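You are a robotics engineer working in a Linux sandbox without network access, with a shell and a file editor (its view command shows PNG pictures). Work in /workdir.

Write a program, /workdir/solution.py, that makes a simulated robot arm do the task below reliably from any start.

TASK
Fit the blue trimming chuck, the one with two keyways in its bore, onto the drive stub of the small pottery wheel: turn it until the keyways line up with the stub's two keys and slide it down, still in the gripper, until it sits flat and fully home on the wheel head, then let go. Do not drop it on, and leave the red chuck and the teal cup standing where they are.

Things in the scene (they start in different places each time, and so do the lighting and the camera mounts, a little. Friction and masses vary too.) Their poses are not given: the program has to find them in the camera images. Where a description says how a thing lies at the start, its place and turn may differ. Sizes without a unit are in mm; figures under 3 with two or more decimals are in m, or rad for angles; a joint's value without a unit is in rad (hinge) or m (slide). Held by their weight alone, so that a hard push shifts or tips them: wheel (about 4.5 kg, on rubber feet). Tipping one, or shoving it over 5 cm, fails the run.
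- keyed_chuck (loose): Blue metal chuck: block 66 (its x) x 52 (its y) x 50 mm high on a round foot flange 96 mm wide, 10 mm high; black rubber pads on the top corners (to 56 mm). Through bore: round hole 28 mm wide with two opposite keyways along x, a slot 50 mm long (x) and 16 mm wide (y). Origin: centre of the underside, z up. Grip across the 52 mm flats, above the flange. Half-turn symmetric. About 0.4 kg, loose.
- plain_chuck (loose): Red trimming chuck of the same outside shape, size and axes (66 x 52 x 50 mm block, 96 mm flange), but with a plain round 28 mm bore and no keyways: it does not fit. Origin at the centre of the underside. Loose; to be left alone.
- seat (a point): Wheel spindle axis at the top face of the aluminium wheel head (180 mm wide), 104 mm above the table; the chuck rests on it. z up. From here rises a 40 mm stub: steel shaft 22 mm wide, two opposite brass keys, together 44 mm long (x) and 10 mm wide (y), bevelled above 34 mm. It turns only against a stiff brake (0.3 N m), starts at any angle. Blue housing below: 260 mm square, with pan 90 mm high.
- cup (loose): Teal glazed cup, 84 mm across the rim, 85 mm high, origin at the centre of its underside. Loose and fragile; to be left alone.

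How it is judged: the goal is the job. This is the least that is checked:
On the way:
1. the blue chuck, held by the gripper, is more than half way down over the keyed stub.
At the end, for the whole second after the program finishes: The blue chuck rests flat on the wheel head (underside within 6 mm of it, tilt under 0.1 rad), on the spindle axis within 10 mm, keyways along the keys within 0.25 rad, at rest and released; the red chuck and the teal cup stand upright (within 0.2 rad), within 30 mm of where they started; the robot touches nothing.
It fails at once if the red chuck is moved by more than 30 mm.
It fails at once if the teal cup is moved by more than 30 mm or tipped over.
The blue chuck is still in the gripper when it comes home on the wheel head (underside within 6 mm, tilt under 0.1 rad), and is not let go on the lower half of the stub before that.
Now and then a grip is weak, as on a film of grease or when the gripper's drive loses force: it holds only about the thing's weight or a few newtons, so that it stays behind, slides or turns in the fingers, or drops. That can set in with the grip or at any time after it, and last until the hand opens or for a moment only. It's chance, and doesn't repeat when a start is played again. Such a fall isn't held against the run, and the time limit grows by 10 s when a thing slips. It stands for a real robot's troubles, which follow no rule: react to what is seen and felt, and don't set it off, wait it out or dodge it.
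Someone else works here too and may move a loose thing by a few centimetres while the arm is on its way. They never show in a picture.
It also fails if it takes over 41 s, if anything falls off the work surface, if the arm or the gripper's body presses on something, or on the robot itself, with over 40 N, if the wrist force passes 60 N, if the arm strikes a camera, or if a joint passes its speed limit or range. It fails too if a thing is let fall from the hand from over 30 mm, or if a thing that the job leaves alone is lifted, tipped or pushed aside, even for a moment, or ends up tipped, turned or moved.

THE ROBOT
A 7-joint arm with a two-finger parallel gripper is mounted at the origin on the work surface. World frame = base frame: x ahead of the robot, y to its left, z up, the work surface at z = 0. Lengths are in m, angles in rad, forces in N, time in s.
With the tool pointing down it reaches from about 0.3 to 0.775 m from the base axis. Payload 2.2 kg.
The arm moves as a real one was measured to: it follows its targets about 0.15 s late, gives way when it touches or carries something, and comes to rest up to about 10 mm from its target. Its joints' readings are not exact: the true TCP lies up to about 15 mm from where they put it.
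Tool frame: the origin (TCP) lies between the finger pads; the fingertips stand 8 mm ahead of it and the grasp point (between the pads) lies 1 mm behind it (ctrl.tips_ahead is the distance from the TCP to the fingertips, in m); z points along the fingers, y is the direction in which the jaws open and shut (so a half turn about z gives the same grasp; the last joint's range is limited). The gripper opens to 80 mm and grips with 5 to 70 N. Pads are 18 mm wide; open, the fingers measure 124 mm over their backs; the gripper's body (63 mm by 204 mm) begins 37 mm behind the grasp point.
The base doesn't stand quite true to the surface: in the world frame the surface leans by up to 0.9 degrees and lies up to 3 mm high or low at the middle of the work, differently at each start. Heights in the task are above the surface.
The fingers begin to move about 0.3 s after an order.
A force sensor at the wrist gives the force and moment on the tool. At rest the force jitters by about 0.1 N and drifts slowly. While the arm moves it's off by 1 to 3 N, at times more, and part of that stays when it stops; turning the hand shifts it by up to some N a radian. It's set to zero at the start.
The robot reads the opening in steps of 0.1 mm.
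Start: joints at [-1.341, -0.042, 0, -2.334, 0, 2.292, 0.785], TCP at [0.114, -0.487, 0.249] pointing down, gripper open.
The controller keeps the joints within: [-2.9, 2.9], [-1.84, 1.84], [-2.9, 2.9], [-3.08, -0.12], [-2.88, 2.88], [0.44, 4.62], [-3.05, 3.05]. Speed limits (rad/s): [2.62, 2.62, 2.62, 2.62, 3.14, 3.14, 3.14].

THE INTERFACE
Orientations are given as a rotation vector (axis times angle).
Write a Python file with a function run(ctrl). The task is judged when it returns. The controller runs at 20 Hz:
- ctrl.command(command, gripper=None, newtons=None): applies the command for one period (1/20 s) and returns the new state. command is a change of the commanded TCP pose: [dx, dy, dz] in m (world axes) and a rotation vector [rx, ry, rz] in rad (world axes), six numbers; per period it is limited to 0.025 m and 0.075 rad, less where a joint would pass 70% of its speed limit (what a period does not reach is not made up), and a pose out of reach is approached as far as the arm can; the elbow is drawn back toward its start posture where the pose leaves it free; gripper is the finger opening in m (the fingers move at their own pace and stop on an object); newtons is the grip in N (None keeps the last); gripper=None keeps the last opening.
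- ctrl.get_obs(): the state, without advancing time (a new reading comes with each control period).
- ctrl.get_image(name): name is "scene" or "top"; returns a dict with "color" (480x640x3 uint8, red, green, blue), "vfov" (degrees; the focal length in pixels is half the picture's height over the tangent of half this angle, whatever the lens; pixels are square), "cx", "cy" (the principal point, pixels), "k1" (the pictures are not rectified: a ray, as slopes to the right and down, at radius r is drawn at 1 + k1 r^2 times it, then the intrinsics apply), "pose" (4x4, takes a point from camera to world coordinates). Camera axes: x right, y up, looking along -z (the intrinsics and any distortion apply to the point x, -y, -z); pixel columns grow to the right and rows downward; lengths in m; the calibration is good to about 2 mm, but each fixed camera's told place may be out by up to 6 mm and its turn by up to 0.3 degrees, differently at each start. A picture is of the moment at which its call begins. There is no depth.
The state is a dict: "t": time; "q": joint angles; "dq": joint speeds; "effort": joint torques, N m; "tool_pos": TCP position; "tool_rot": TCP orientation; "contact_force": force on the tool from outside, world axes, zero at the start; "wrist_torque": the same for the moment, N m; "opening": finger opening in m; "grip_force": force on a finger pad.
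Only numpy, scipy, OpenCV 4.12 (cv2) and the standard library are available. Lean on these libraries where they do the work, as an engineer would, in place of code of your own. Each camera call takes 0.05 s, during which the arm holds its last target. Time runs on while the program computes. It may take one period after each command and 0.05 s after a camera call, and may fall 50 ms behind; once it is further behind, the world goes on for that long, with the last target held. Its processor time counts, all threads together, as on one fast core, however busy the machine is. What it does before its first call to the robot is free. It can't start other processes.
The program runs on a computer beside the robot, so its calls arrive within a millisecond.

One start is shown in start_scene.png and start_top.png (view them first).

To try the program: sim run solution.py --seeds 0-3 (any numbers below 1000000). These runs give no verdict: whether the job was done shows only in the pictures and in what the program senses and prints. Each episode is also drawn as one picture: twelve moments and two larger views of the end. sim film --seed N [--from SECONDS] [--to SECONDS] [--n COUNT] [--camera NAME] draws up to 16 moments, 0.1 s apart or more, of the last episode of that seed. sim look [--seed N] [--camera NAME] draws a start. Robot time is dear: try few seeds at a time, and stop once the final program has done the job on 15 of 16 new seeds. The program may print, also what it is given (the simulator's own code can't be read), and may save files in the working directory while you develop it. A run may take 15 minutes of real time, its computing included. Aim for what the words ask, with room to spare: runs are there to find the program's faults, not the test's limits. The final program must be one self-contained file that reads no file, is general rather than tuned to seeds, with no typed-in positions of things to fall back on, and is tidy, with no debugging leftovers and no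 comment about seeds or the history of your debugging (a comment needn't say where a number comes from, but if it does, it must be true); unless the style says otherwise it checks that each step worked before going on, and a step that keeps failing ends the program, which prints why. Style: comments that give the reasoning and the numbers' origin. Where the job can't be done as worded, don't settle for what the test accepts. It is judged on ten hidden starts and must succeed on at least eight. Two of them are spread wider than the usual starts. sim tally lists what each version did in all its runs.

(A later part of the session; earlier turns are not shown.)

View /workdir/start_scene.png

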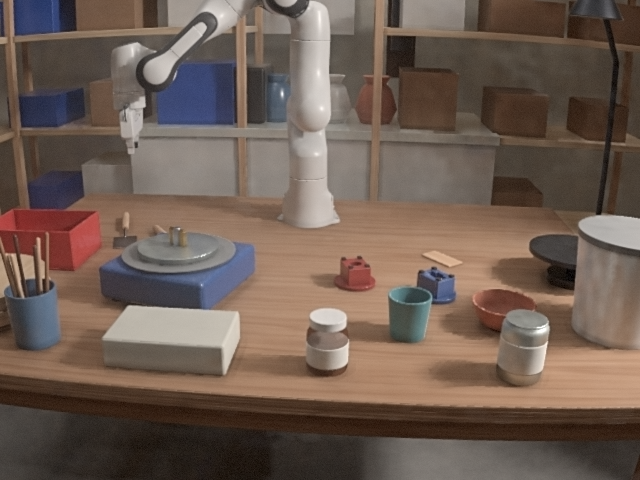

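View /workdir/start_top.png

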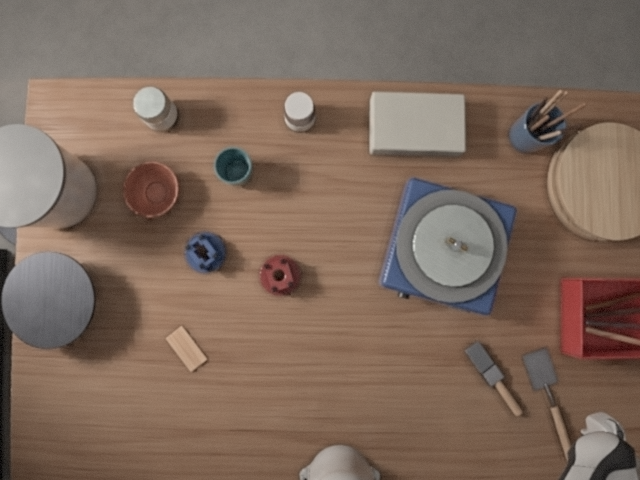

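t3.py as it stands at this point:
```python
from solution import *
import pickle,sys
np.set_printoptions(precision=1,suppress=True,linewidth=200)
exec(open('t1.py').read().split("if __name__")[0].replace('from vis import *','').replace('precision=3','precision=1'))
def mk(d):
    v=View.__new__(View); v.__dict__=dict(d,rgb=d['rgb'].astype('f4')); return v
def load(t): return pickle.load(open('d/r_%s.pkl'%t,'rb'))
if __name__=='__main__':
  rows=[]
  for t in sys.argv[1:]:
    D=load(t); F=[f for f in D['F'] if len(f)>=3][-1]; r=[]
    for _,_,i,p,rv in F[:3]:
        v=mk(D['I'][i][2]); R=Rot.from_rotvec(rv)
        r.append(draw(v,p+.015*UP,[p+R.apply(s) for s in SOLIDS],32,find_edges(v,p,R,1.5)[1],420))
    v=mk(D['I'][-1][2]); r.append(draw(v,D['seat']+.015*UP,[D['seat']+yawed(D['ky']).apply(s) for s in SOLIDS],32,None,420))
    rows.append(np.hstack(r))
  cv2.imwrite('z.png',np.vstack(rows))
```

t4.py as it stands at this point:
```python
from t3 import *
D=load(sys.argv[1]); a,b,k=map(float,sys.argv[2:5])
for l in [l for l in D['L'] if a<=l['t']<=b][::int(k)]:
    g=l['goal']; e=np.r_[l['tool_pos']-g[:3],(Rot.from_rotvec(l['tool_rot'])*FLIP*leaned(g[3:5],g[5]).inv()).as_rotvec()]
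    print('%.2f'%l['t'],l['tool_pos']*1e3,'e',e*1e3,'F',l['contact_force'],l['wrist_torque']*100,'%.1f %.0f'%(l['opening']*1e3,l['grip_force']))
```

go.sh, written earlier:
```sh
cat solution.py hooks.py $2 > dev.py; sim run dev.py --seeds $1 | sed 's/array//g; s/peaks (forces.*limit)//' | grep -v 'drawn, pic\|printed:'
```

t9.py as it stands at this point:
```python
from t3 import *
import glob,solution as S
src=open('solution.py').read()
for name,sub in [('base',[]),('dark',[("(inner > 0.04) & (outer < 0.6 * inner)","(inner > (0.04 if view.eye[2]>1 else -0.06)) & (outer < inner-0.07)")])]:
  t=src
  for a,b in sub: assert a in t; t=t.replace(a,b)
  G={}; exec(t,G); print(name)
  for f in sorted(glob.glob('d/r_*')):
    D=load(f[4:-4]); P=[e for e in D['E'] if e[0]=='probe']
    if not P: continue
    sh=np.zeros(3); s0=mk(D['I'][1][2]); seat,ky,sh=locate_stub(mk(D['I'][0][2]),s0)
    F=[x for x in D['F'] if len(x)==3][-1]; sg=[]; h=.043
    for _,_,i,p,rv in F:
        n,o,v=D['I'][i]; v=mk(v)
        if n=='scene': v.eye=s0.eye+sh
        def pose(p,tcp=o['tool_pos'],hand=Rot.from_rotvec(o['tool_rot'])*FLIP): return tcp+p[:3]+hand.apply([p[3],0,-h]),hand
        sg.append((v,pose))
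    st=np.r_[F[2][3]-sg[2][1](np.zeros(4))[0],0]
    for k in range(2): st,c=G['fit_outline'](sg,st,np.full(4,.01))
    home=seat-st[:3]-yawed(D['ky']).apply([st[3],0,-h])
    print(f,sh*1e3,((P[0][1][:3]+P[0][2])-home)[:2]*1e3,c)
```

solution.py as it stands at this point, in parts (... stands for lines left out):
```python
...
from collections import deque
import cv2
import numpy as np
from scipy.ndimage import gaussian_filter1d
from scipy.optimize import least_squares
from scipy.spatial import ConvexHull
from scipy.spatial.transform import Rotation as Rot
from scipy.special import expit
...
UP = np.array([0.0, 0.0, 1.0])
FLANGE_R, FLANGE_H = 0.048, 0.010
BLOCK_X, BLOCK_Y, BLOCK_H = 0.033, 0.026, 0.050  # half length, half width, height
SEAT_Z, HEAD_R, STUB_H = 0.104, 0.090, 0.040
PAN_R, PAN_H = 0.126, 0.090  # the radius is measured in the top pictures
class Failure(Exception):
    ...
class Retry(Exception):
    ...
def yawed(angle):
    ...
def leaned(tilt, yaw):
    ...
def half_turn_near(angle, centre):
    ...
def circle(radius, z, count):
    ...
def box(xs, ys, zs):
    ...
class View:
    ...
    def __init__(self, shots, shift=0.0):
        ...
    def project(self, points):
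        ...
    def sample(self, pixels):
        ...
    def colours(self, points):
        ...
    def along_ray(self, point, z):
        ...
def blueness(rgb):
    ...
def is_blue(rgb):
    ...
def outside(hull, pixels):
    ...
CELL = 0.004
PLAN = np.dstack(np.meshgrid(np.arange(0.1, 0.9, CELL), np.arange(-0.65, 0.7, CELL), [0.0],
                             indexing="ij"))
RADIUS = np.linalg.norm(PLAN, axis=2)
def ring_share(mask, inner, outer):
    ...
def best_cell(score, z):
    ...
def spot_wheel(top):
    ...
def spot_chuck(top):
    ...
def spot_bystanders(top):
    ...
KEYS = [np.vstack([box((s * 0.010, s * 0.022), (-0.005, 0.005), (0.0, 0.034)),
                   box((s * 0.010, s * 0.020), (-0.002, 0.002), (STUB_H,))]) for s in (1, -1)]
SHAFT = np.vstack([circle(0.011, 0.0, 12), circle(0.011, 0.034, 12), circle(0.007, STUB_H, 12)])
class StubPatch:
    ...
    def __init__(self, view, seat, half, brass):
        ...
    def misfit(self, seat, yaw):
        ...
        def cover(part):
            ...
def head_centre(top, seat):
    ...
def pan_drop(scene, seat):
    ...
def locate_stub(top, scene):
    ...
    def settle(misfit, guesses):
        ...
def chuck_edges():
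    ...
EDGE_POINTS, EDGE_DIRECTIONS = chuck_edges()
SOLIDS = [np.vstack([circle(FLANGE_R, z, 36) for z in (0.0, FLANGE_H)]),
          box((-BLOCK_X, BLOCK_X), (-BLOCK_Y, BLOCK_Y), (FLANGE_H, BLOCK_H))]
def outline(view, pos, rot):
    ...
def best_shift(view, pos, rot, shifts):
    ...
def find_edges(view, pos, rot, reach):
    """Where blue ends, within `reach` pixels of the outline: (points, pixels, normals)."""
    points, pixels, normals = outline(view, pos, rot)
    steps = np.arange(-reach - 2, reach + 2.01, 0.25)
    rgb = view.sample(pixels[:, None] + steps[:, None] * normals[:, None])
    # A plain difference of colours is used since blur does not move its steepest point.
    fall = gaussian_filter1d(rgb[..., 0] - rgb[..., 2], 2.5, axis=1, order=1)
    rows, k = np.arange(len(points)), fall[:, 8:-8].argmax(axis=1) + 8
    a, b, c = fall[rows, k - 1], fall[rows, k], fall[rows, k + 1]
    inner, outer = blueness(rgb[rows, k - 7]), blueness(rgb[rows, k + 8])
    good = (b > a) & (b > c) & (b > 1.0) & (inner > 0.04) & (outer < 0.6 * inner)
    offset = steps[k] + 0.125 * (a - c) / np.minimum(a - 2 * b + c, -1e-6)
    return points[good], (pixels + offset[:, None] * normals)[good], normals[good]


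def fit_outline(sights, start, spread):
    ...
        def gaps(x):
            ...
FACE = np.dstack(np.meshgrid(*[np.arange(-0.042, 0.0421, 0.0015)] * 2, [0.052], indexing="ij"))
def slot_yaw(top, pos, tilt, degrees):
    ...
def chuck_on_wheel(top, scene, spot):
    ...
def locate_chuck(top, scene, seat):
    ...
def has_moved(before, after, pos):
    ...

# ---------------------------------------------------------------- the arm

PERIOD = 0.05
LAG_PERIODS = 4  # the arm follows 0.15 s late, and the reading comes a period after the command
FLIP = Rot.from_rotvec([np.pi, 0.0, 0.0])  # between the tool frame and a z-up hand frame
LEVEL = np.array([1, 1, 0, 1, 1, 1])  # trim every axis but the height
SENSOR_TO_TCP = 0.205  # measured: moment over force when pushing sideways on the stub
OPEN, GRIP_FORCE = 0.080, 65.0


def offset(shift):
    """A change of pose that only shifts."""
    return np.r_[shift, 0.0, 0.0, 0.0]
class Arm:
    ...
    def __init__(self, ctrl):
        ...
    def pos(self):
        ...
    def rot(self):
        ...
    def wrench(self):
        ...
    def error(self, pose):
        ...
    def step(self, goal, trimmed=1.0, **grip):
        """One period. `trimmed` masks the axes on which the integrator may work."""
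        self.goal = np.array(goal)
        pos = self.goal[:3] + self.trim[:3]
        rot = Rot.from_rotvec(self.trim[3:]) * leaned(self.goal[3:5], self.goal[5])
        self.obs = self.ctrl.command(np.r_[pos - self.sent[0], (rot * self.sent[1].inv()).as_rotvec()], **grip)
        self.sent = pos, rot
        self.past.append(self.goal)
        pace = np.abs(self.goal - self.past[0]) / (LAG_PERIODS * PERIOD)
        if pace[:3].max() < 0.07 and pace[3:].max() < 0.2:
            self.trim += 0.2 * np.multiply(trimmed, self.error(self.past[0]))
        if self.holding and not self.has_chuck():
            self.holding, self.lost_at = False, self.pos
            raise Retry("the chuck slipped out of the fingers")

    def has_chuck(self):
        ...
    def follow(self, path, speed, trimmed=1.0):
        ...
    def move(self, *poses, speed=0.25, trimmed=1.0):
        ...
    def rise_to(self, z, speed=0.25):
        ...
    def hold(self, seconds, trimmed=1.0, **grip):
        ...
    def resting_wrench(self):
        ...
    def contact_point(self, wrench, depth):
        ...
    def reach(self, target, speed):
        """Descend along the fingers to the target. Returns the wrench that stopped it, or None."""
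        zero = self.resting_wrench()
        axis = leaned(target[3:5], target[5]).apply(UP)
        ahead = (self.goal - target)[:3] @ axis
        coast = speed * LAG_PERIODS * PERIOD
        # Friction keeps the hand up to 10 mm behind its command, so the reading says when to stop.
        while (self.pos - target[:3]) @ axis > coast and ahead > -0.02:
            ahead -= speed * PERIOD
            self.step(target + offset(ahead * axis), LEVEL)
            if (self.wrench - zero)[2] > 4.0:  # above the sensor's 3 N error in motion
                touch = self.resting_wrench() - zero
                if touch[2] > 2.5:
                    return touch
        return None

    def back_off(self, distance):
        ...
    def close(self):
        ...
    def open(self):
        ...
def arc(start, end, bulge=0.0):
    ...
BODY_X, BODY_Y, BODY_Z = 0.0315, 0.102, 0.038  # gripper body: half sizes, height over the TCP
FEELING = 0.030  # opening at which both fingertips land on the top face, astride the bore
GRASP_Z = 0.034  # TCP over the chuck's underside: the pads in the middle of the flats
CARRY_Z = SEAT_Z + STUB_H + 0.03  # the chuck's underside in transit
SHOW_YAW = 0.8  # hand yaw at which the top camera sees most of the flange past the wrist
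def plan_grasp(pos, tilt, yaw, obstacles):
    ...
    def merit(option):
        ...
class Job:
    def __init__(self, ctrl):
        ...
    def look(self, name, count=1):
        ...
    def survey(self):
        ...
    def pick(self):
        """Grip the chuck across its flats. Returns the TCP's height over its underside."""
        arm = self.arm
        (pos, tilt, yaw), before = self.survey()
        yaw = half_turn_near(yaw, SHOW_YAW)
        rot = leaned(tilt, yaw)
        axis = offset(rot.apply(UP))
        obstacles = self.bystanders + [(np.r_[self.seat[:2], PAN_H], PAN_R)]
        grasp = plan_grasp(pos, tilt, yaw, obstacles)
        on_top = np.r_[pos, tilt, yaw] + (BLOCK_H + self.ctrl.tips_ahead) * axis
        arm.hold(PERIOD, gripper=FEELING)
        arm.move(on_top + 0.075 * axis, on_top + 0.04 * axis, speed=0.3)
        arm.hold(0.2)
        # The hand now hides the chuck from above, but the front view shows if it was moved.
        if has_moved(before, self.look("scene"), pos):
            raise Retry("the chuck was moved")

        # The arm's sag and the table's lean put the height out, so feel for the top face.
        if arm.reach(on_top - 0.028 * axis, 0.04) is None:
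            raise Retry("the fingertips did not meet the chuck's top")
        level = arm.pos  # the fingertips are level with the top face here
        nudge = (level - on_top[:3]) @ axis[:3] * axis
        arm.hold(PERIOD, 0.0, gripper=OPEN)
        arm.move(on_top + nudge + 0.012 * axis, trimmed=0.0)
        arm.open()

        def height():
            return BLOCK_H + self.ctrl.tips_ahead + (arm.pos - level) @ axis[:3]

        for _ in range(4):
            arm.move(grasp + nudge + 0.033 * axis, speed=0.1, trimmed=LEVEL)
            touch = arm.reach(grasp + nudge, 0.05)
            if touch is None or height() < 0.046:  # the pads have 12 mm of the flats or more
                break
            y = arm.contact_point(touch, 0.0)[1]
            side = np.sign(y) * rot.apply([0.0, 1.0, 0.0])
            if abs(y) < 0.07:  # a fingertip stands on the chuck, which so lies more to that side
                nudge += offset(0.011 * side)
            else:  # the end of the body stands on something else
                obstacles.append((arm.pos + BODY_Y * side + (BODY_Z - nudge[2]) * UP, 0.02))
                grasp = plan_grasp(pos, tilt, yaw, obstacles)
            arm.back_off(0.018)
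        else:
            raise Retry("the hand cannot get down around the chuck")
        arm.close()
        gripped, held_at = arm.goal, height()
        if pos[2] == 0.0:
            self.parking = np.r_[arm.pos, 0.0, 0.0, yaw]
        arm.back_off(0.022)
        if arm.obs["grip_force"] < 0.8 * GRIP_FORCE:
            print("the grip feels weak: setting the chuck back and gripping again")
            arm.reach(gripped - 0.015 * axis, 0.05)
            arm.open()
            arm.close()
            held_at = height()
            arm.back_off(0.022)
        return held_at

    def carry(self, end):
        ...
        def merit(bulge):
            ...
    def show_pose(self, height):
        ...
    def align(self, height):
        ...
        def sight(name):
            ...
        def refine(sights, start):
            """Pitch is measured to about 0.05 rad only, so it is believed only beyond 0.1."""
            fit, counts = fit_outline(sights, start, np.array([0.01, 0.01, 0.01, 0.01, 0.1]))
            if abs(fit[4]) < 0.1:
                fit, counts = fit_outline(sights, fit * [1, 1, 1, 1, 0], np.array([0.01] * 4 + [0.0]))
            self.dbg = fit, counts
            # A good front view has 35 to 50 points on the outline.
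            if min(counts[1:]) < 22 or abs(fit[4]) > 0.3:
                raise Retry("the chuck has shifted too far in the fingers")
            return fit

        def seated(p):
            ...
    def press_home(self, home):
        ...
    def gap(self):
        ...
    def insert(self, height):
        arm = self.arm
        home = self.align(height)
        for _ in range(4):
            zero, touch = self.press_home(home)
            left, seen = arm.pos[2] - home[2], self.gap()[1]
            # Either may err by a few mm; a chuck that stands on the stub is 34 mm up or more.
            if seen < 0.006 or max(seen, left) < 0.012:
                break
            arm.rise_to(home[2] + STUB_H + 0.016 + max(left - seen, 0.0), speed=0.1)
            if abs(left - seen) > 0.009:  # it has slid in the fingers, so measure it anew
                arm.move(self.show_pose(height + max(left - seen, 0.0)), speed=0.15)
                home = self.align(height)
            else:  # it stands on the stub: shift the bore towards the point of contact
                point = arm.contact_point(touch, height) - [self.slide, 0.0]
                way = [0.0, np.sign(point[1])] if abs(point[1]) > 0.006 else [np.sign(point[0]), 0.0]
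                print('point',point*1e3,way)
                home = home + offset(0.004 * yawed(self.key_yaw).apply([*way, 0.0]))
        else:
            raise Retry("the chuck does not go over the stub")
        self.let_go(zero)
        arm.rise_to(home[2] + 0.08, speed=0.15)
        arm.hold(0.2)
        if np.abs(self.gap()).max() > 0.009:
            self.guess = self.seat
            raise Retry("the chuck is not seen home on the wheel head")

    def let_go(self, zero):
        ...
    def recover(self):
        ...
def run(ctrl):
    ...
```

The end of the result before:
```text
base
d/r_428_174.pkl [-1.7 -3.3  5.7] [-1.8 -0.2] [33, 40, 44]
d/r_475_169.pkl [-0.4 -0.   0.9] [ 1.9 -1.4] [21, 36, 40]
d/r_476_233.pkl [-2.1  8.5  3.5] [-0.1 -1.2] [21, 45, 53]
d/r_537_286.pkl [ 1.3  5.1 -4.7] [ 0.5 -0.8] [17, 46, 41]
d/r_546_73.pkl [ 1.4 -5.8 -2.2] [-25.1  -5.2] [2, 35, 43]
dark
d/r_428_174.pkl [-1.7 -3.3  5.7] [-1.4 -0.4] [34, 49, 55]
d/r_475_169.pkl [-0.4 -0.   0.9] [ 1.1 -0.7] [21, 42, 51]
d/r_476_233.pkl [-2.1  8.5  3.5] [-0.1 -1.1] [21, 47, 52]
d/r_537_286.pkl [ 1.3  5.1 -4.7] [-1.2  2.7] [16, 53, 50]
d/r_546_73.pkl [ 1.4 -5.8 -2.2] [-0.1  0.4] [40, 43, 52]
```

```bash
cd /workdir; cat > t9.py <<'E'
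from t3 import *
import glob
src=open('solution.py').read()
V=[('base',[]),('dark',[("(inner > 0.04) & (outer < 0.6 * inner)","(inner > (0.04 if view.eye[2]>1 else -0.06)) & (outer < inner-0.07)")]),
('dark2',[("(inner > 0.04) & (outer < 0.6 * inner)","(inner > -0.02) & (outer < inner-0.07)")]),
('dark3',[("(inner > 0.04) & (outer < 0.6 * inner)","(inner > -0.02) & (outer < inner-0.07)"),("rgb[..., 0] - rgb[..., 2], 2.5","rgb[..., 0] - 0.7*rgb[..., 2], 2.5")])]
for name,sub in V:
  t=src
  for a,b in sub: assert a in t; t=t.replace(a,b)
  G={}; exec(t,G); print(name)
  for f in sorted(glob.glob('d/r_*')):
    D=load(f[4:-4]); P=[e for e in D['E'] if e[0]=='probe']
    if not P: continue
    s0=mk(D['I'][1][2]); seat,ky,sh=locate_stub(mk(D['I'][0][2]),s0)
    Q=[D['I'][x[2]] for x in [x for x in D['F'] if len(x)==3][-1]]
    class A(G['Arm']):
        def __init__(s): pass
        def hold(s,*a): s.obs=Q[0][1]
        def move(s,*a,**k): pass
    def look(n):
        v=mk(Q.pop(0)[2])
        if n=='scene': v.eye=s0.eye+sh
        return v
    j=G['Job'].__new__(G['Job']); j.arm=A(); j.look=look; j.seat=seat; j.key_yaw=D['ky']
    home=j.align(.043); print(f,((P[0][1][:3]+P[0][2])-home[:3])[:2]*1e3,j.dbg[0]*1e3,j.dbg[1])
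E
python3 t9.py
```

```text
base
d/r_428_174.pkl [-2.  -0.2] [-6.7 -2.6  5.2  9.7  0. ] [34, 40, 44]
d/r_475_169.pkl [ 1.8 -1.4] [-3.   1.7  4.1 -7.3  0. ] [21, 34, 41]
d/r_476_233.pkl [-0.2 -1.1] [-4.6  8.3 10.5  2.3  0. ] [21, 46, 52]
d/r_537_286.pkl [ 0.6 -0.8] [-6.2  6.3  4.4 -5.7  0. ] [17, 47, 41]
d/r_546_73.pkl [ 0.3 -1.1] [-4.3  2.1  6.6  9.1  0. ] [40, 39, 33]
dark
d/r_428_174.pkl [-1.7 -0.3] [-6.1 -1.9  5.3  8.8  0. ] [34, 49, 53]
d/r_475_169.pkl [ 1.1 -0.8] [-3.9  1.7  4.1 -6.6  0. ] [21, 46, 52]
d/r_476_233.pkl [-0.1 -1. ] [-4.5  8.6 10.6  2.1  0. ] [21, 46, 52]
d/r_537_286.pkl [-1.2  2.7] [-4.2  9.9  4.2 -9.4  0. ] [16, 56, 49]
d/r_546_73.pkl [-0.   0.4] [-4.1  3.   6.5  8.2  0. ] [40, 43, 52]
dark2
d/r_428_174.pkl [-1.6 -0.3] [-6.  -1.7  5.3  8.6  0. ] [33, 47, 54]
d/r_475_169.pkl [ 1.  -0.8] [-4.   1.4  4.1 -6.4  0. ] [21, 45, 53]
d/r_476_233.pkl [-0.1 -1.1] [-4.5  8.5 10.6  2.1  0. ] [21, 48, 52]
d/r_537_286.pkl [-1.   2.7] [-3.9  9.9  4.2 -9.5  0. ] [17, 52, 46]
d/r_546_73.pkl [0.  0.4] [-4.   3.   6.5  8.2  0. ] [40, 41, 46]
dark3
d/r_428_174.pkl [-1.4 -0.9] [-5.8 -2.1  4.8  8.4  0. ] [31, 46, 54]
d/r_475_169.pkl [ 1.4 -1.6] [-3.7 -0.3  3.5 -5.5  0. ] [22, 50, 47]
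d/r_476_233.pkl [ 0.4 -1.3] [-4.1  8.9 10.5  1.5  0. ] [19, 49, 49]
d/r_537_286.pkl [ 0.2 -1. ] [-7.3  6.   3.9 -5.   0. ] [17, 58, 48]
d/r_546_73.pkl [1.1 0.1] [-2.4  2.1  6.4  7.4  0. ] [40, 49, 40]
```

```bash
cd /workdir; cat > inj1.py <<'E'
_al=Job.align
def _al2(self,h):
    k=int(self.seat[0]*1e3); e={568:(.0055,0),526:(0,.009),519:(-.005,.005),397:(0,-.0055)}[min((568,526,519,397),key=lambda a:abs(a-k))]
    print('INJECT',e); return _al(self,h)+offset(yawed(self.key_yaw).apply([*e,0]))
Job.align=_al2
_sv=Job.survey
def _sv2(self):
    (p,t,y),s=_sv(self); k=int(self.seat[0]*1e3)
    if k>520: p=p+yawed(y).apply([0,.019*(1 if k>550 else -1),0]); print('INJECT grasp')
    return (p,t,y),s
Job.survey=_sv2
E
sh go.sh 0-3 inj1.py
```

```text
seed 0: ran (33.65 s, 0.05 s of it while the program computed)
  : {'wrist_N': 10.73, 'joint_speed': 0.51}
      0.2 __init__ (([ 568.2, -284. ,  104. ]), 0.66, ([ 3.3, -1.1, -7.9]))
      3.3 survey (([639.4, 271. ,   0. ]), ([0., 0.]), 2.48, [([760., 190.,  85.]), ([532., 362.,  56.])])
    INJECT grasp
      6.2 reach ((([-2.2, -0.4,  5.7]), ([ 3.3, 14.6])), ([ -0. ,  -0.3, -14.8,  -2.6,   2.4,  -1.1]), ([627.7, 256.4,  68.8]))
      7.8 reach ((([ 0.5, -0.1,  7.1]), ([-5.8, 55.4])), ([  1.8,   0.8, -12.7,   0.4,  -0.7,   0.9]), ([625.9, 255.2,  70.5]))
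      9.6 reach (None, ([ -0. ,  -0.5, -15.7,   5.6, -15.1,   1.3]), ([634.5, 265.2,  53.5]))
     10.8 pick 34.5
    INJECT (0.0055, 0)
     15.9 align (([ 2.6,  6.3, -3. ,  4.9,  0. ]), [14, 43, 42])
     18.1 press_home (([ 566.4, -290.4,  182.3]), ([-1.9,  1.2, 12.8]), ([-16.8,   5.1]))
     18.1 gap (([ 0.,  0., 40.]), 0.25)
    point [-20.1   9.9] [0.0, np.float64(1.0)]
     22.1 press_home (([ 563.6, -286.8,  183.8]), ([-2.1,  1.5, 12.2]), ([ -5.6, -13.1]))
     22.1 gap (([ 0.,  4., 42.]), 0.26)
    point [-8.4 -9.1] [0.0, np.float64(-1.0)]
     25.2 press_home (([ 565.7, -289.6,  182.7]), ([-0.1,  0.4, 12.2]), ([-7.5,  0.3]))
     25.2 gap (([ 0.,  0., 40.]), 0.25)
    point [-10.1   4.7] [np.float64(-1.0), 0.0]
     29.9 press_home (([ 564.1, -293.8,  145.2]), ([-3.5,  1.5, 12. ]), ([-25.3, -44.7]))
     29.9 gap (([0., 2., 0.]), 0.21)
     32.4 gap (([0., 0., 0.]), 0.24)
    done: the chuck is home on the wheel head
    log 568_284
seed 1: ran (25.55 s)
  : {'wrist_N': 11.15, 'joint_speed': 0.4}
      0.2 __init__ (([ 526.5, -191. ,  104. ]), -0.28, ([-3.7, 11.2,  8.1]))
      3.2 survey (([419.5, 272.1,   0. ]), ([0., 0.]), 0.87, [([692., 266.,  85.]), ([484., 146.,  56.])])
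    INJECT grasp
      6.2 reach ((([-2.7, -1.3,  7.6]), ([ 3. , -9.1])), ([ -2.5,  -1. , -14.8,   4.2,   3. ,  -0.8]), ([436.6, 260.8,  64.8]))
      8.2 reach (None, ([  4.2,   2.6, -16.8,  10.2, -17.4,  -2. ]), ([429.8, 257.3,  50.5]))
      9.4 pick 33.6
    INJECT (0, 0.009)
     14.8 align (([-5.5, 14.2, -4.1, -0.8,  0. ]), [27, 47, 46])
     17.3 press_home (([ 536.2, -197.2,  184.4]), ([-2.2,  1.1, 12.6]), ([ -2. , -11.5]))
     17.4 gap (([ 0.,  8., 42.]), 0.42)
    point [ -1.5 -11.1] [0.0, np.float64(-1.0)]
     21.8 press_home (([ 535.6, -203.8,  144.8]), ([-2.7, -0.4, 13. ]), ([ -7.4, -32.7]))
     21.8 gap (([0., 2., 0.]), 0.36)
     24.2 gap (([0., 2., 0.]), 0.41)
    done: the chuck is home on the wheel head
    log 526_190
seed 2: ran (27.35 s)
  : {'wrist_N': 11.15, 'joint_speed': 0.41}; upsets: ['keyed_chuck was moved 19 mm at 4.4 s']
      0.2 __init__ (([ 519.1, -191.7,  104. ]), 0.02, ([-1.2, -5. ,  4.2]))
      3.8 survey (([539.1, 448.6,   0. ]), ([0., 0.]), 2.27, [([672., 270.,  85.]), ([484., 174.,  56.])])
    5.2 s: the chuck was moved
      8.1 survey (([555.1, 439.2,   0. ]), ([0., 0.]), 2.27, [([672., 270.,  85.]), ([484., 174.,  56.])])
     11.0 reach ((([-3. , -1.6,  6.9]), ([-16.9, -28.7])), ([  0.8,  -0.2, -16.3,   4.7, -11.9,  -1.6]), ([554.3, 439.3,  70.3]))
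     12.9 reach (None, ([  3.8,   3.3, -14.8,   4.7,  -5.7,  -2. ]), ([551.3, 435.9,  54.1]))
     14.2 pick 34.6
    INJECT (-0.005, 0.005)
     19.6 align (([ 4. ,  4. , -4.6, -3.2,  0. ]), [22, 42, 47])
     23.5 press_home (([ 516.1, -195.5,  143. ]), ([-2.2, -0.7, 12.7]), ([24.1, 35.4]))
     23.6 gap (([0., 0., 0.]), 0.27)
     26.1 gap (([ 0.,  4., -2.]), 0.29)
    done: the chuck is home on the wheel head
    log 519_191
seed 3: ran (23.35 s)
  : {'wrist_N': 11.83, 'joint_speed': 0.45}; upsets: ['keyed_chuck was moved 25 mm at 2.2 s']
      0.2 __init__ (([ 397.9, -322.9,  104. ]), -1.18, ([-2.8, -2.2,  6.9]))
      3.1 survey (([495.8, 289.7,   0. ]), ([0., 0.]), 2.55, [([732., 266.,  85.]), ([408., 374.,  56.])])
      6.2 reach ((([-3.2, -1.9,  9.4]), ([ 1.6, 39.4])), ([ -3. ,  -2.2, -18.3,  -2.1,   5.9,  -2.8]), ([498.9, 291.9,  62.3]))
      8.2 reach (None, ([  4.4,   2.8, -17.8,  11.7, -18.4,   0.3]), ([491.5, 286.9,  46.5]))
      9.4 pick 32.6
    INJECT (0, -0.0055)
     15.9 align (([-1. ,  2.3,  0.7,  2.7,  0. ]), [15, 42, 38])
     19.5 press_home (([ 393.9, -325. ,  137. ]), ([-0.1,  1.8, 12.3]), ([-17.9, -40.9]))
     19.6 gap (([0., 4., 0.]), 0.27)
     22.1 gap (([ 0.,  2., -2.]), 0.33)
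    done: the chuck is home on the wheel head
    log 397_322
4 run
```

```bash
cd /workdir; python3 t4.py 397_322 4.3 9 2; cat > t10.py <<'E'
from t3 import *
import glob
A=[];b=[]
for f in sorted(glob.glob('d/r_*')):
    if f[4:-4] in('568_284','526_190'): continue
    D=load(f[4:-4]); c=[F for F in D['F'] if len(F)==1][-1][0][3]
    l=[l for l in D['L'] if l['grip_force']>30 and l['t']>[F for F in D['F'] if len(F)==1][-1][0][1]][0]; R=Rot.from_rotvec(l['tool_rot'])*FLIP; x=R.apply([1,0,0])
    F=[F for F in D['F'] if len(F)==3][-1]; h=[(D['I'][q[2]][1]['tool_pos'],(Rot.from_rotvec(D['I'][q[2]][1]['tool_rot'])*FLIP),q[3]) for q in F[1:]]
    M=np.vstack([np.c_[np.eye(3),r.as_matrix()[:,[0,2]]] for _,r,_ in h]); p=np.linalg.lstsq(M[:,:4],np.concatenate([q-t+r.apply([0,0,.038]) for t,r,q in h]),rcond=None)[0]
    e=(c-l['tool_pos'])@x-p[3]; rad=np.r_[c[:2],0]/np.linalg.norm(c[:2]); A.append([rad@x,np.cross(UP,rad)@x]); b.append(e*1e3); print(f,np.array(A[-1]),'%.1f'%b[-1],p*1e3)
s=np.linalg.lstsq(np.array(A),np.array(b),rcond=None); print(s[0],np.sqrt(s[1]/len(b)))
E
python3 t10.py
```

```text
4.30 [489.3 283.4 111. ] e [-6.6 -6.3 12.8 21.  -6.1 -6.7] F [ 1.3 -0.3 -1.3] [-0.3 -5.6 -0.5] 30.0 0
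4.40 [488.1 286.4  98.1] e [-7.7 -3.3  0.1 20.1  0.1 -4.1] F [-0.1  0.1 -1.8] [ 3.2  2.6 -1.4] 30.0 0
4.50 [489.6 288.5  97.2] e [-6.3 -1.3 -0.8 17.7 -4.9 -1.2] F [-1.1  0.1 -0.7] [-2.   5.7  0.4] 30.0 0
4.65 [496.8 292.1 102.1] e [  1.    2.4   4.1  17.2 -22.4   1.2] F [0.2 0.4 0.4] [ 2.9 -2.7  0.2] 30.0 0
4.75 [499.2 292.6 103.2] e [  3.3   2.9   5.2  14.8 -28.3   1.9] F [ 0.   0.2 -0. ] [ 3.6 -0.5  0.2] 30.0 0
4.85 [499.8 292.  102.8] e [  3.9   2.3   8.8  10.7 -30.4   2.3] F [-0.4  0.6 -0.6] [4.1 2.4 0.4] 30.0 0
4.95 [499.9 291.1 102. ] e [  4.    1.4  12.    5.7 -31.5   3. ] F [-0.8  0.3 -0.1] [ 4.8  0.4 -0.1] 30.0 0
5.05 [498.9 289.8  99.8] e [  3.1   0.1  13.8  -1.3 -28.1   3.5] F [ 0.  -0.3 -0.3] [3.4 0.3 0.6] 30.0 0
5.15 [497.  288.8  95.9] e [  1.2  -1.   13.9  -6.6 -19.4   0.1] F [0.1 0.  0. ] [4.1 0.4 0. ] 30.0 0
5.25 [494.9 288.2  91.4] e [-0.9 -1.5 13.4 -8.3 -9.7 -6.7] F [ 0.2 -1.   0. ] [ 6.8 -0.9 -0.3] 30.0 0
5.35 [493.3 287.9  87.3] e [ -2.5  -1.8  13.3  -8.5  -0.8 -12.6] F [ 0.2  0.1 -0.1] [ 4.5  0.2 -0.7] 30.0 0
5.45 [492.9 288.1  83.7] e [ -2.9  -1.7  13.7  -7.8   6.1 -13.7] F [ 0.1 -0.1  0.2] [ 4.9 -2.1 -0.5] 30.0 0
5.55 [493.3 288.2  80.3] e [ -2.5  -1.5  14.3  -7.4  11.3 -11.3] F [ 0.4 -0.3 -0.8] [ 5.5 -3.4  0.7] 30.0 0
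5.65 [493.8 288.4  76.7] e [-2.  -1.3 14.7 -8.2 15.8 -7.1] F [0.2 0.1 0.4] [ 6.7 -5.3  0.2] 30.0 0
5.75 [494.1 288.4  72.8] e [ -1.7  -1.3  14.8 -10.4  19.9  -2.7] F [0.2 0.3 0.2] [ 5.  -5.8 -0.7] 30.0 0
5.85 [494.6 288.9  69. ] e [ -1.3  -0.9  15.  -10.5  19.9   0.9] F [-0.3 -0.  -0.1] [ 5.8 -5.6  0.5] 30.0 0
5.95 [495.2 289.6  64.9] e [-0.6 -0.2 14.9 -7.4 15.   3.1] F [-0.1  0.1 -0. ] [ 5.4 -4.4 -0.1] 30.0 0
6.05 [496.7 290.6  62.7] e [ 0.9  0.9 16.7 -2.6  6.1  4.1] F [-0.4 -0.1  1.8] [ 6.5 -6.4  1. ] 30.0 0
6.15 [498.  291.3  62.4] e [ 2.1  1.6 18.4  0.1 -0.7  3.9] F [-3.1 -1.6  9.3] [-5.5 43.1  4.1] 30.0 5
6.25 [498.9 291.9  62.3] e [ 3.   2.2 18.3  2.1 -5.9  2.8] F [-3.  -1.2 10. ] [-3.9 39.5  2.5] 30.0 5
6.35 [499.3 292.1  62.2] e [ 3.4  2.4 17.4  3.1 -8.   2.1] F [-2.9 -1.1 10.6] [-4.2 42.5  2.6] 30.0 6
6.45 [499.5 292.3  62.2] e [ 3.7  2.6  7.2  4.3 -9.1  1.7] F [-2.9 -1.8 11.4] [-8.8 41.4  1.3] 30.0 6
6.55 [499.8 292.5  62.5] e [ 4.   2.8 -7.5  6.2 -9.1  1.3] F [-1.4 -0.8  1.7] [-10.9  18.7   2.1] 30.0 1
6.65 [501.1 293.3  65. ] e [  5.3   3.6  -9.2  10.9 -11.4   0.9] F [-0.1  0.8 -1.6] [1.2 2.4 0.3] 36.2 0
6.75 [503.9 295.   71.9] e [  8.    5.3  -2.3  18.4 -20.5   0.8] F [0.6 0.8 0.5] [ 2.1  0.4 -0.1] 45.7 0
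6.85 [505.7 296.3  77. ] e [  9.9   6.6   2.8  22.9 -27.6   0.8] F [-0.3  0.2 -0. ] [ 2.9 -0.3  0.3] 55.6 0
6.95 [505.6 296.4  77.6] e [  9.8   6.7   3.3  23.1 -27.9   0.9] F [-0.2  0.4 -0.7] [ 2.1  1.2 -0.7] 65.6 0
7.05 [504.8 295.9  76.7] e [  8.9   6.1   2.4  21.6 -26.1   1.1] F [-0.1 -0.  -0.3] [ 0.3  3.4 -0.5] 75.6 0
7.15 [504.5 295.6  76.4] e [  8.7   5.9   4.3  20.9 -25.4   1.1] F [-0.  -0.1 -0.5] [ 1.4  1.7 -0.5] 79.5 0
7.25 [504.  295.2  75.8] e [  8.2   5.5   4.5  19.6 -24.1   1. ] F [ 0.4  0.1 -0.1] [ 3.9 -2.8  0.2] 79.9 0
7.35 [501.5 293.5  73.7] e [  5.7   3.8   2.4  14.2 -17.6   0.8] F [-0.7 -0.1 -0.4] [0.6 4.5 0. ] 80.0 0
7.45 [500.  292.5  72.4] e [  4.2   2.8   6.1  11.  -14.    0.7] F [-0.3  0.1 -0.2] [ 2.6  1.5 -0.7] 80.0 0
7.55 [498.9 291.8  71.4] e [  3.1   2.   10.1   8.8 -11.9   0.5] F [ 0.3 -0.  -0.5] [ 5.4 -3.5  0.7] 80.0 0
7.65 [496.4 290.   69. ] e [ 0.5  0.3 12.8  4.2 -7.2  0.3] F [-0.5 -0.3 -0. ] [ 3.8 -1.3  0.3] 80.0 0
7.75 [493.5 288.1  65.9] e [-2.4 -1.6 14.7 -1.  -1.2  0.1] F [-0.7 -0.1 -0.2] [ 3.8  1.  -0. ] 80.0 0
7.85 [491.7 287.1  62.1] e [-4.1 -2.6 15.9 -5.1  4.5 -0.1] F [-0.8 -1.1  0.1] [-5.1 13.8  1. ] 80.0 0
7.95 [490.2 286.5  58.1] e [-5.6 -3.2 16.9 -8.3 10.3 -0.3] F [-0.1  0.8  1.2] [ 23.9 -17.2  -0.4] 80.0 0
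8.05 [490.  286.6  54.1] e [ -5.9  -3.1  17.8 -10.6  15.   -0.2] F [ 0.  -0.2  0.3] [ 9.2 -6.4 -0.2] 80.0 0
8.15 [490.6 286.7  49.2] e [ -5.2  -3.   17.9 -12.4  18.7  -0.2] F [-0.5 -0.3  0.1] [ 4.7 -2.8 -0.9] 80.0 0
8.25 [492.6 287.4  43.9] e [ -3.3  -2.3  15.1 -10.2  16.8  -0.3] F [-0.9  0.4 -0.3] [ 5.6 -4.9 -0.5] 80.0 0
8.35 [494.8 288.6  38.9] e [-1.  -1.1 10.1 -5.8 11.7 -0.2] F [ 0.2 -0.1 -0.3] [ 4.5 -5.7  0.1] 80.0 0
8.45 [496.4 289.6  36.3] e [ 0.5 -0.1  7.5 -3.3  8.7 -0.1] F [-0.1 -0.2 -0.6] [ 5.6 -4.5 -0. ] 80.0 0
8.55 [497.2 290.2  36.3] e [ 1.3  0.5  7.5 -2.4  7.4 -0.1] F [-0.1 -0.2 -0.3] [ 5.9 -2.4  0.4] 77.9 0
8.65 [497.7 290.6  36.7] e [ 1.9  0.9  7.9 -1.6  6.4 -0. ] F [-0.2  0.2 -0.1] [ 4.9 -4.4  0.2] 69.1 0
8.75 [497.9 291.   36.9] e [ 2.   1.2  8.1 -1.   5.9  0.1] F [ 0.3  0.7 -0.9] [ 15.7 -13.6   1.4] 59.3 0
8.85 [497.9 291.1  36.9] e [ 2.1  1.4  8.1 -0.9  5.8  0.2] F [-0.7  0.  -0.1] [15.7  2.   1.7] 51.7 65
8.95 [497.9 291.1  36.9] e [ 2.1  1.4  8.1 -0.7  6.1  0.3] F [-1.  -0.1  0.6] [15.  -0.8  0.1] 51.7 65
d/r_383_281.pkl [ 0.6 -0.8] -11.6 [-7.2  4.7 -9.8 10.1]
d/r_397_322.pkl [ 0.4 -0.9] -3.4 [-1.   2.3  6.1  2.7]
d/r_428_174.pkl [ 0.6 -0.8] -11.2 [-7.2 -3.2 -1.1 10.3]
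d/r_469_221.pkl [ 1.  -0.1] -4.7 [-0.9  7.1 -4.   1.1]
d/r_475_169.pkl [-0.2  1. ] 5.3 [-4.7  0.4 -2.  -5.3]
d/r_476_233.pkl [0.8 0.7] -3.5 [-4.7  8.5  4.9  2.1]
d/r_488_300.pkl [0.8 0.7] -4.7 [-6.   3.8 -7.7  3. ]
d/r_509_266.pkl [ 0.6 -0.8] -5.1 [ 0.9  3.  -9.7  2.9]
d/r_519_191.pkl [-0.  1.] 3.4 [ 4.1  4.  -1.2 -3.3]
d/r_537_286.pkl [-0.2  1. ] 5.8 [-6.3  6.1 -3.  -5.7]
d/r_546_73.pkl [ 0.8 -0.6] -10.4 [-4.5  1.9 -0.2  9.3]
d/r_567_248.pkl [0.9 0.5] -3.2 [ -0.2   5.4 -12.1  -0. ]
d/r_576_250.pkl [ 0.9 -0.5] -8.1 [-2.   6.3 -8.5  5.1]
[-7.4  4.2] [2.3]
```

```bash
cd /workdir; python3 - <<'E'
s=open('solution.py').read()
def rep(a,b):
    global s
    assert s.count(a)==1,(s.count(a),a); s=s.replace(a,b)
rep("self.trim += 0.2 *","self.trim += 0.15 *")
rep("            self.step(target + offset(ahead * axis), LEVEL)\n","""            # While the joints still stick, the error is not the one that the descent will have.
            self.step(target + offset(ahead * axis), LEVEL * (np.linalg.norm(self.pos - start) > 0.006))
""")
rep('''        zero = self.resting_wrench()
        axis =''','''        zero, start = self.resting_wrench(), self.pos
        axis =''')
rep("speed=0.1, trimmed=LEVEL)","speed=0.1, trimmed=0.0)")
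rep('''        grasp = plan_grasp(pos, tilt, yaw, obstacles)
        on_top = np.r_[pos, tilt, yaw] + (BLOCK_H + self.ctrl.tips_ahead) * axis
''','''        aim = -offset(yawed(np.arctan2(pos[1], pos[0])).apply(SAG))
        grasp = plan_grasp(pos, tilt, yaw, obstacles) + aim
        on_top = np.r_[pos, tilt, yaw] + (BLOCK_H + self.ctrl.tips_ahead) * axis + aim
''')
rep('''                obstacles.append((arm.pos + BODY_Y * side + (BODY_Z - nudge[2]) * UP, 0.02))
                grasp = plan_grasp(pos, tilt, yaw, obstacles)''','''                obstacles.append((arm.pos - (aim + nudge)[:3] + BODY_Y * side + BODY_Z * UP, 0.02))
                grasp = plan_grasp(pos, tilt, yaw, obstacles) + aim''')
rep("on_top + 0.075 * axis, on_top + 0.04 * axis","on_top + 0.07 * axis, on_top + 0.032 * axis")
rep("on_top - 0.028 * axis","on_top - 0.025 * axis")
rep("The arm's sag and the table's lean put the height out, so","The table's lean and the rest of the arm's error put the height out, so")
rep("SENSOR_TO_TCP = 0.205","# Mean of true less read TCP position over the table (outward, anticlockwise, up), measured\n# by touch and from where the chuck hung in the fingers. It scatters by about 3 mm.\nSAG = np.array([-0.007, 0.004, -0.007])\nSENSOR_TO_TCP = 0.205")
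rep('''                point = arm.contact_point(touch, height) - [self.slide, 0.0]
                way = [0.0, np.sign(point[1])] if abs(point[1]) > 0.006 else [np.sign(point[0]), 0.0]
                print('point',point*1e3,way)
                home = home + offset(0.004 * yawed(self.key_yaw).apply([*way, 0.0]))''','''                # (less so along the keys, since their ends touch 20 mm out for any small miss)
                way = np.r_[(arm.contact_point(touch, height) - [self.slide, 0.0]) * [0.5, 1.0], 0.0]
                home = home + offset(0.0045 * yawed(self.key_yaw).apply(way / np.linalg.norm(way)))''')
rep("if min(counts[1:]) < 22 or","if counts[0] < 6 or min(counts[1:]) < 22 or")
rep("# A good front view has 35 to 50 points on the outline.","# A good fit has 15 or more points from above and 35 or more from the front.")
open('solution.py','w').write(s)
E
cat > inj2.py <<'E'
_s2=Arm.step; _S={'n':0,'done':False}
def _step2(self,goal,trimmed=1.0,**g):
    j=_C.get('job')
    if self.holding and not _S['done']:
        k=int(j.seat[0]*1e3)%MOD; d=np.linalg.norm((self.pos-j.seat)[:2]); up=self.pos[2]
        mode=MODES[k]
        if {'lift':up>.09,'carry':d<.36 and up>.19,'edge':d<.13,'show':d<.09 and abs(self.goal[5]-SHOW_YAW)<.01,'above':d<.012 and up<.21,'in':d<.012 and up<.172}[mode]:
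            _S['done']=True; _S['n']=4; print('DROP',mode,self.obs['t'])
    if _S['n']:
        _S['n']-=1; g=dict(gripper=0.0535 if _S['n'] else 0.0)
    _s2(self,goal,trimmed,**g)
Arm.step=_step2
E
(cat inj2.py; echo "MOD=1000; MODES={537:'carry',476:'above',475:'in',546:'show'}") > i.py; sh go.sh 4-7 i.py
```

```text
seed 4: stopped at 41.00 s: out of time (41.0 s)
  : {'wrist_N': 17.0, 'joint_speed': 0.49}
      0.2 __init__ (([ 537.3, -286.3,  104. ]), 0.04, ([ 1.3,  5.2, -4.7]))
      3.5 survey (([465.9, 104.9,   0. ]), ([0., 0.]), 1.95, [([748., 182.,  85.]), ([528., 406.,  56.])])
      6.5 reach ((([-2.2, -1.3,  6.2]), ([ 31.7, -34. ])), ([ -1.4,  -0.4, -14. ,   1. ,   3.6,   0.4]), ([475. , 102.9,  67. ]))
      8.3 reach (None, ([  1.1,   0.6, -15.5,   8.7,  -1.4,  -0.5]), ([472.4, 101.9,  51.5]))
      9.6 pick 34.0
    DROP carry 11.35
    11.9 s: the chuck slipped out of the fingers
     14.8 survey (([519.8, -59.9,   0. ]), ([0., 0.]), 1.15, [([748., 182.,  85.]), ([532., 406.,  56.])])
     17.7 reach ((([-9. ,  0.8, 14.1]), ([-12.9,  10.9])), ([  0.2,   0.7, -14.6,   2.1,   1.7,  -0.6]), ([526.1, -65.4,  73.6]))
     19.4 reach ((([-6.5,  0.8, 15.1]), ([-5.5,  9.8])), ([ -2.8,  -0.2, -15.8,  -0.9,   6.1,   4.3]), ([529.1, -64.5,  73.4]))
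     21.1 reach ((([-0.1, -0.4,  8.6]), ([ -1.8, -48.4])), ([ -4.8,   1. , -17.3,   0.2,  11.4,   1.5]), ([521. , -61.2,  72.4]))
     22.8 reach ((([-5.2,  1.8, 11. ]), ([10.,  8.])), ([  2.4,  -2.6, -17.6,   0.5,   4.1,   3.9]), ([523.8, -62.1,  72.7]))
     24.4 reach ((([-0.1, -1. ,  8.1]), ([ -4.1, -35.3])), ([ -3. ,   1.6, -15.6,   1.2,   5.4,   4.1]), ([519.2, -61.8,  73.2]))
    24.8 s: the hand cannot get down around the chuck
     27.0 survey (([522.3, -61. ,   0. ]), ([0., 0.]), 1.15, [([748., 182.,  85.]), ([528., 406.,  56.])])
     29.8 reach ((([-6.3, -1. , 11.4]), ([-9.4,  9.6])), ([  0. ,   1. , -12.7,  -0.5,   0.6,  -2.6]), ([528.8, -66.7,  73.7]))
     31.5 reach ((([-6.9, -0.1, 14.3]), ([-0.5,  7.9])), ([  0. ,  -0.1, -15.8,  -0.3,   5.1,   1.4]), ([528.8, -65.7,  73.5]))
     33.1 reach ((([-1.3, -2.7,  8.3]), ([  7.1, -42.5])), ([ -3.2,   0.2, -15. ,  -1. ,  12. ,   4.2]), ([522. , -61.4,  72.7]))
     34.7 reach ((([-4.6,  0.9, 12.2]), ([-4.6, 39.9])), ([ -1.2,  -3.5, -15.8,  -0.6,  16. ,   4.7]), ([530. , -62.3,  73.5]))
     36.3 reach ((([-0.3, -2.2,  7.9]), ([ -3.2, -41. ])), ([ -1.7,   0.6, -15.5,  -0.8,   9.1,   5.8]), ([520.5, -61.9,  73.2]))
    36.8 s: the hand cannot get down around the chuck
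     39.0 survey (([522.2, -60.9,   0. ]), ([0., 0.]), 1.15, [([748., 182.,  85.]), ([532., 406.,  56.])])
    log 537_286
seed 5: ran (33.16 s, 0.11 s of it while the program computed)
  : {'wrist_N': 18.45, 'joint_speed': 0.7}
      0.2 __init__ (([ 476.4, -233.3,  104. ]), 1.67, ([-2.1,  8.5,  3.5]))
      3.1 survey (([516.4, 243.2,   0. ]), ([0., 0.]), 1.15, [([724., 262.,  85.]), ([576., 362.,  56.])])
      6.1 reach ((([-2.6, -1.6,  9.2]), ([ 10.4, -14.3])), ([ -1.3,  -0.5, -17. ,   0.6,   4. ,   9.6]), ([525.7, 243.1,  66. ]))
      8.0 reach (None, ([  1.2,   0.4, -15.3,   1.7,  -4.7,   9.7]), ([523.2, 242.2,  50.3]))
      9.2 pick 34.3
    DROP above 12.3
    12.8 s: the chuck slipped out of the fingers
     15.8 survey (([ 462.4, -219.1,  136.6]), ([-49.5, -43.3]), 0.73, [([724., 266.,  85.]), ([576., 362.,  56.])])
     18.9 reach ((([-4.1,  3.9, 10.1]), ([  2.6, -16.7])), ([-2. , -0.2, -7.2, 16.2, 15.8, -5.2]), ([ 453.8, -208.1,  180.9]))
     20.7 reach (None, ([ 5. , -3.6, -8.9,  4.7, -4.9,  3. ]), ([ 455.2, -214.4,  165.9]))
     22.0 pick 33.3
     25.5 align (([-4.2,  7.1,  2.9,  5.4,  0. ]), [28, 38, 50])
     29.4 press_home (([ 482.7, -246.1,  140. ]), ([-1.8,  1.3, 12.9]), ([-25.5,  24.2]))
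     29.4 gap (([0., 0., 2.]), 0.29)
     31.9 gap (([0., 0., 0.]), 0.36)
    done: the chuck is home on the wheel head
    log 476_233
seed 6: ran (22.07 s, 0.07 s of it while the program computed)
  : {'wrist_N': 12.99, 'joint_speed': 0.34}
      0.3 __init__ (([ 475.5, -169. ,  104. ]), 1.39, ([-0.4, -0. ,  0.9]))
      3.7 survey (([536.9, 298. ,   0. ]), ([0., 0.]), 2.27, [([744., 234.,  85.]), ([512., 142.,  56.])])
      6.7 reach ((([-2.8, -1.8,  8.8]), ([  4.3, -27. ])), ([ -0.4,   0.2, -15. ,  -1.6,   3.1,  -0. ]), ([545.3, 297.7,  68. ]))
      8.5 reach (None, ([  2. ,   0.9, -13.1,  -0.5,  -3.5,   0.4]), ([542.9, 297. ,  52.6]))
      9.8 pick 35.2
     15.0 align (([-3.9,  1.2, -5.5, -2. ,  0. ]), [25, 41, 32])
    DROP in 17.6667
     18.3 press_home (([ 480.8, -168.6,  158.5]), ([-2.6,  0.9, 12.7]), ([-0.9, 18.3]))
     18.4 gap (([0., 2., 2.]), 0.25)
     20.8 gap (([0., 4., 2.]), 0.28)
    done: the chuck is home on the wheel head
    log 475_169
seed 7: ran (18.4 s, 0.05 s of it while the program computed)
  : {'wrist_N': 10.47, 'joint_speed': 0.51}
      0.2 __init__ (([546.9, -73.7, 104. ]), -0.78, ([ 1.4, -5.8, -2.2]))
      3.3 survey (([401.4, 287.4,   0. ]), ([0., 0.]), 3.11, [([736., 250.,  85.]), ([540., 146.,  56.])])
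      6.2 reach ((([-1.2, -0.8,  5.2]), ([-12.7,  12.7])), ([ -1.1,   0. , -13.9,   2.5,   8.9,  -4.1]), ([410.5, 288.2,  66.9]))
      8.2 reach (None, ([  1.3,   0.7, -15.1,   2.9,  -2.2,   8.6]), ([408.1, 287.5,  51. ]))
      9.4 pick 33.4
    DROP show 12.2
    12.7 s: the chuck has shifted too far in the fingers
    the chuck slipped out of the fingers
    stopped: the blue chuck is not seen standing anywhere within reach
    log 546_73
4 run
```

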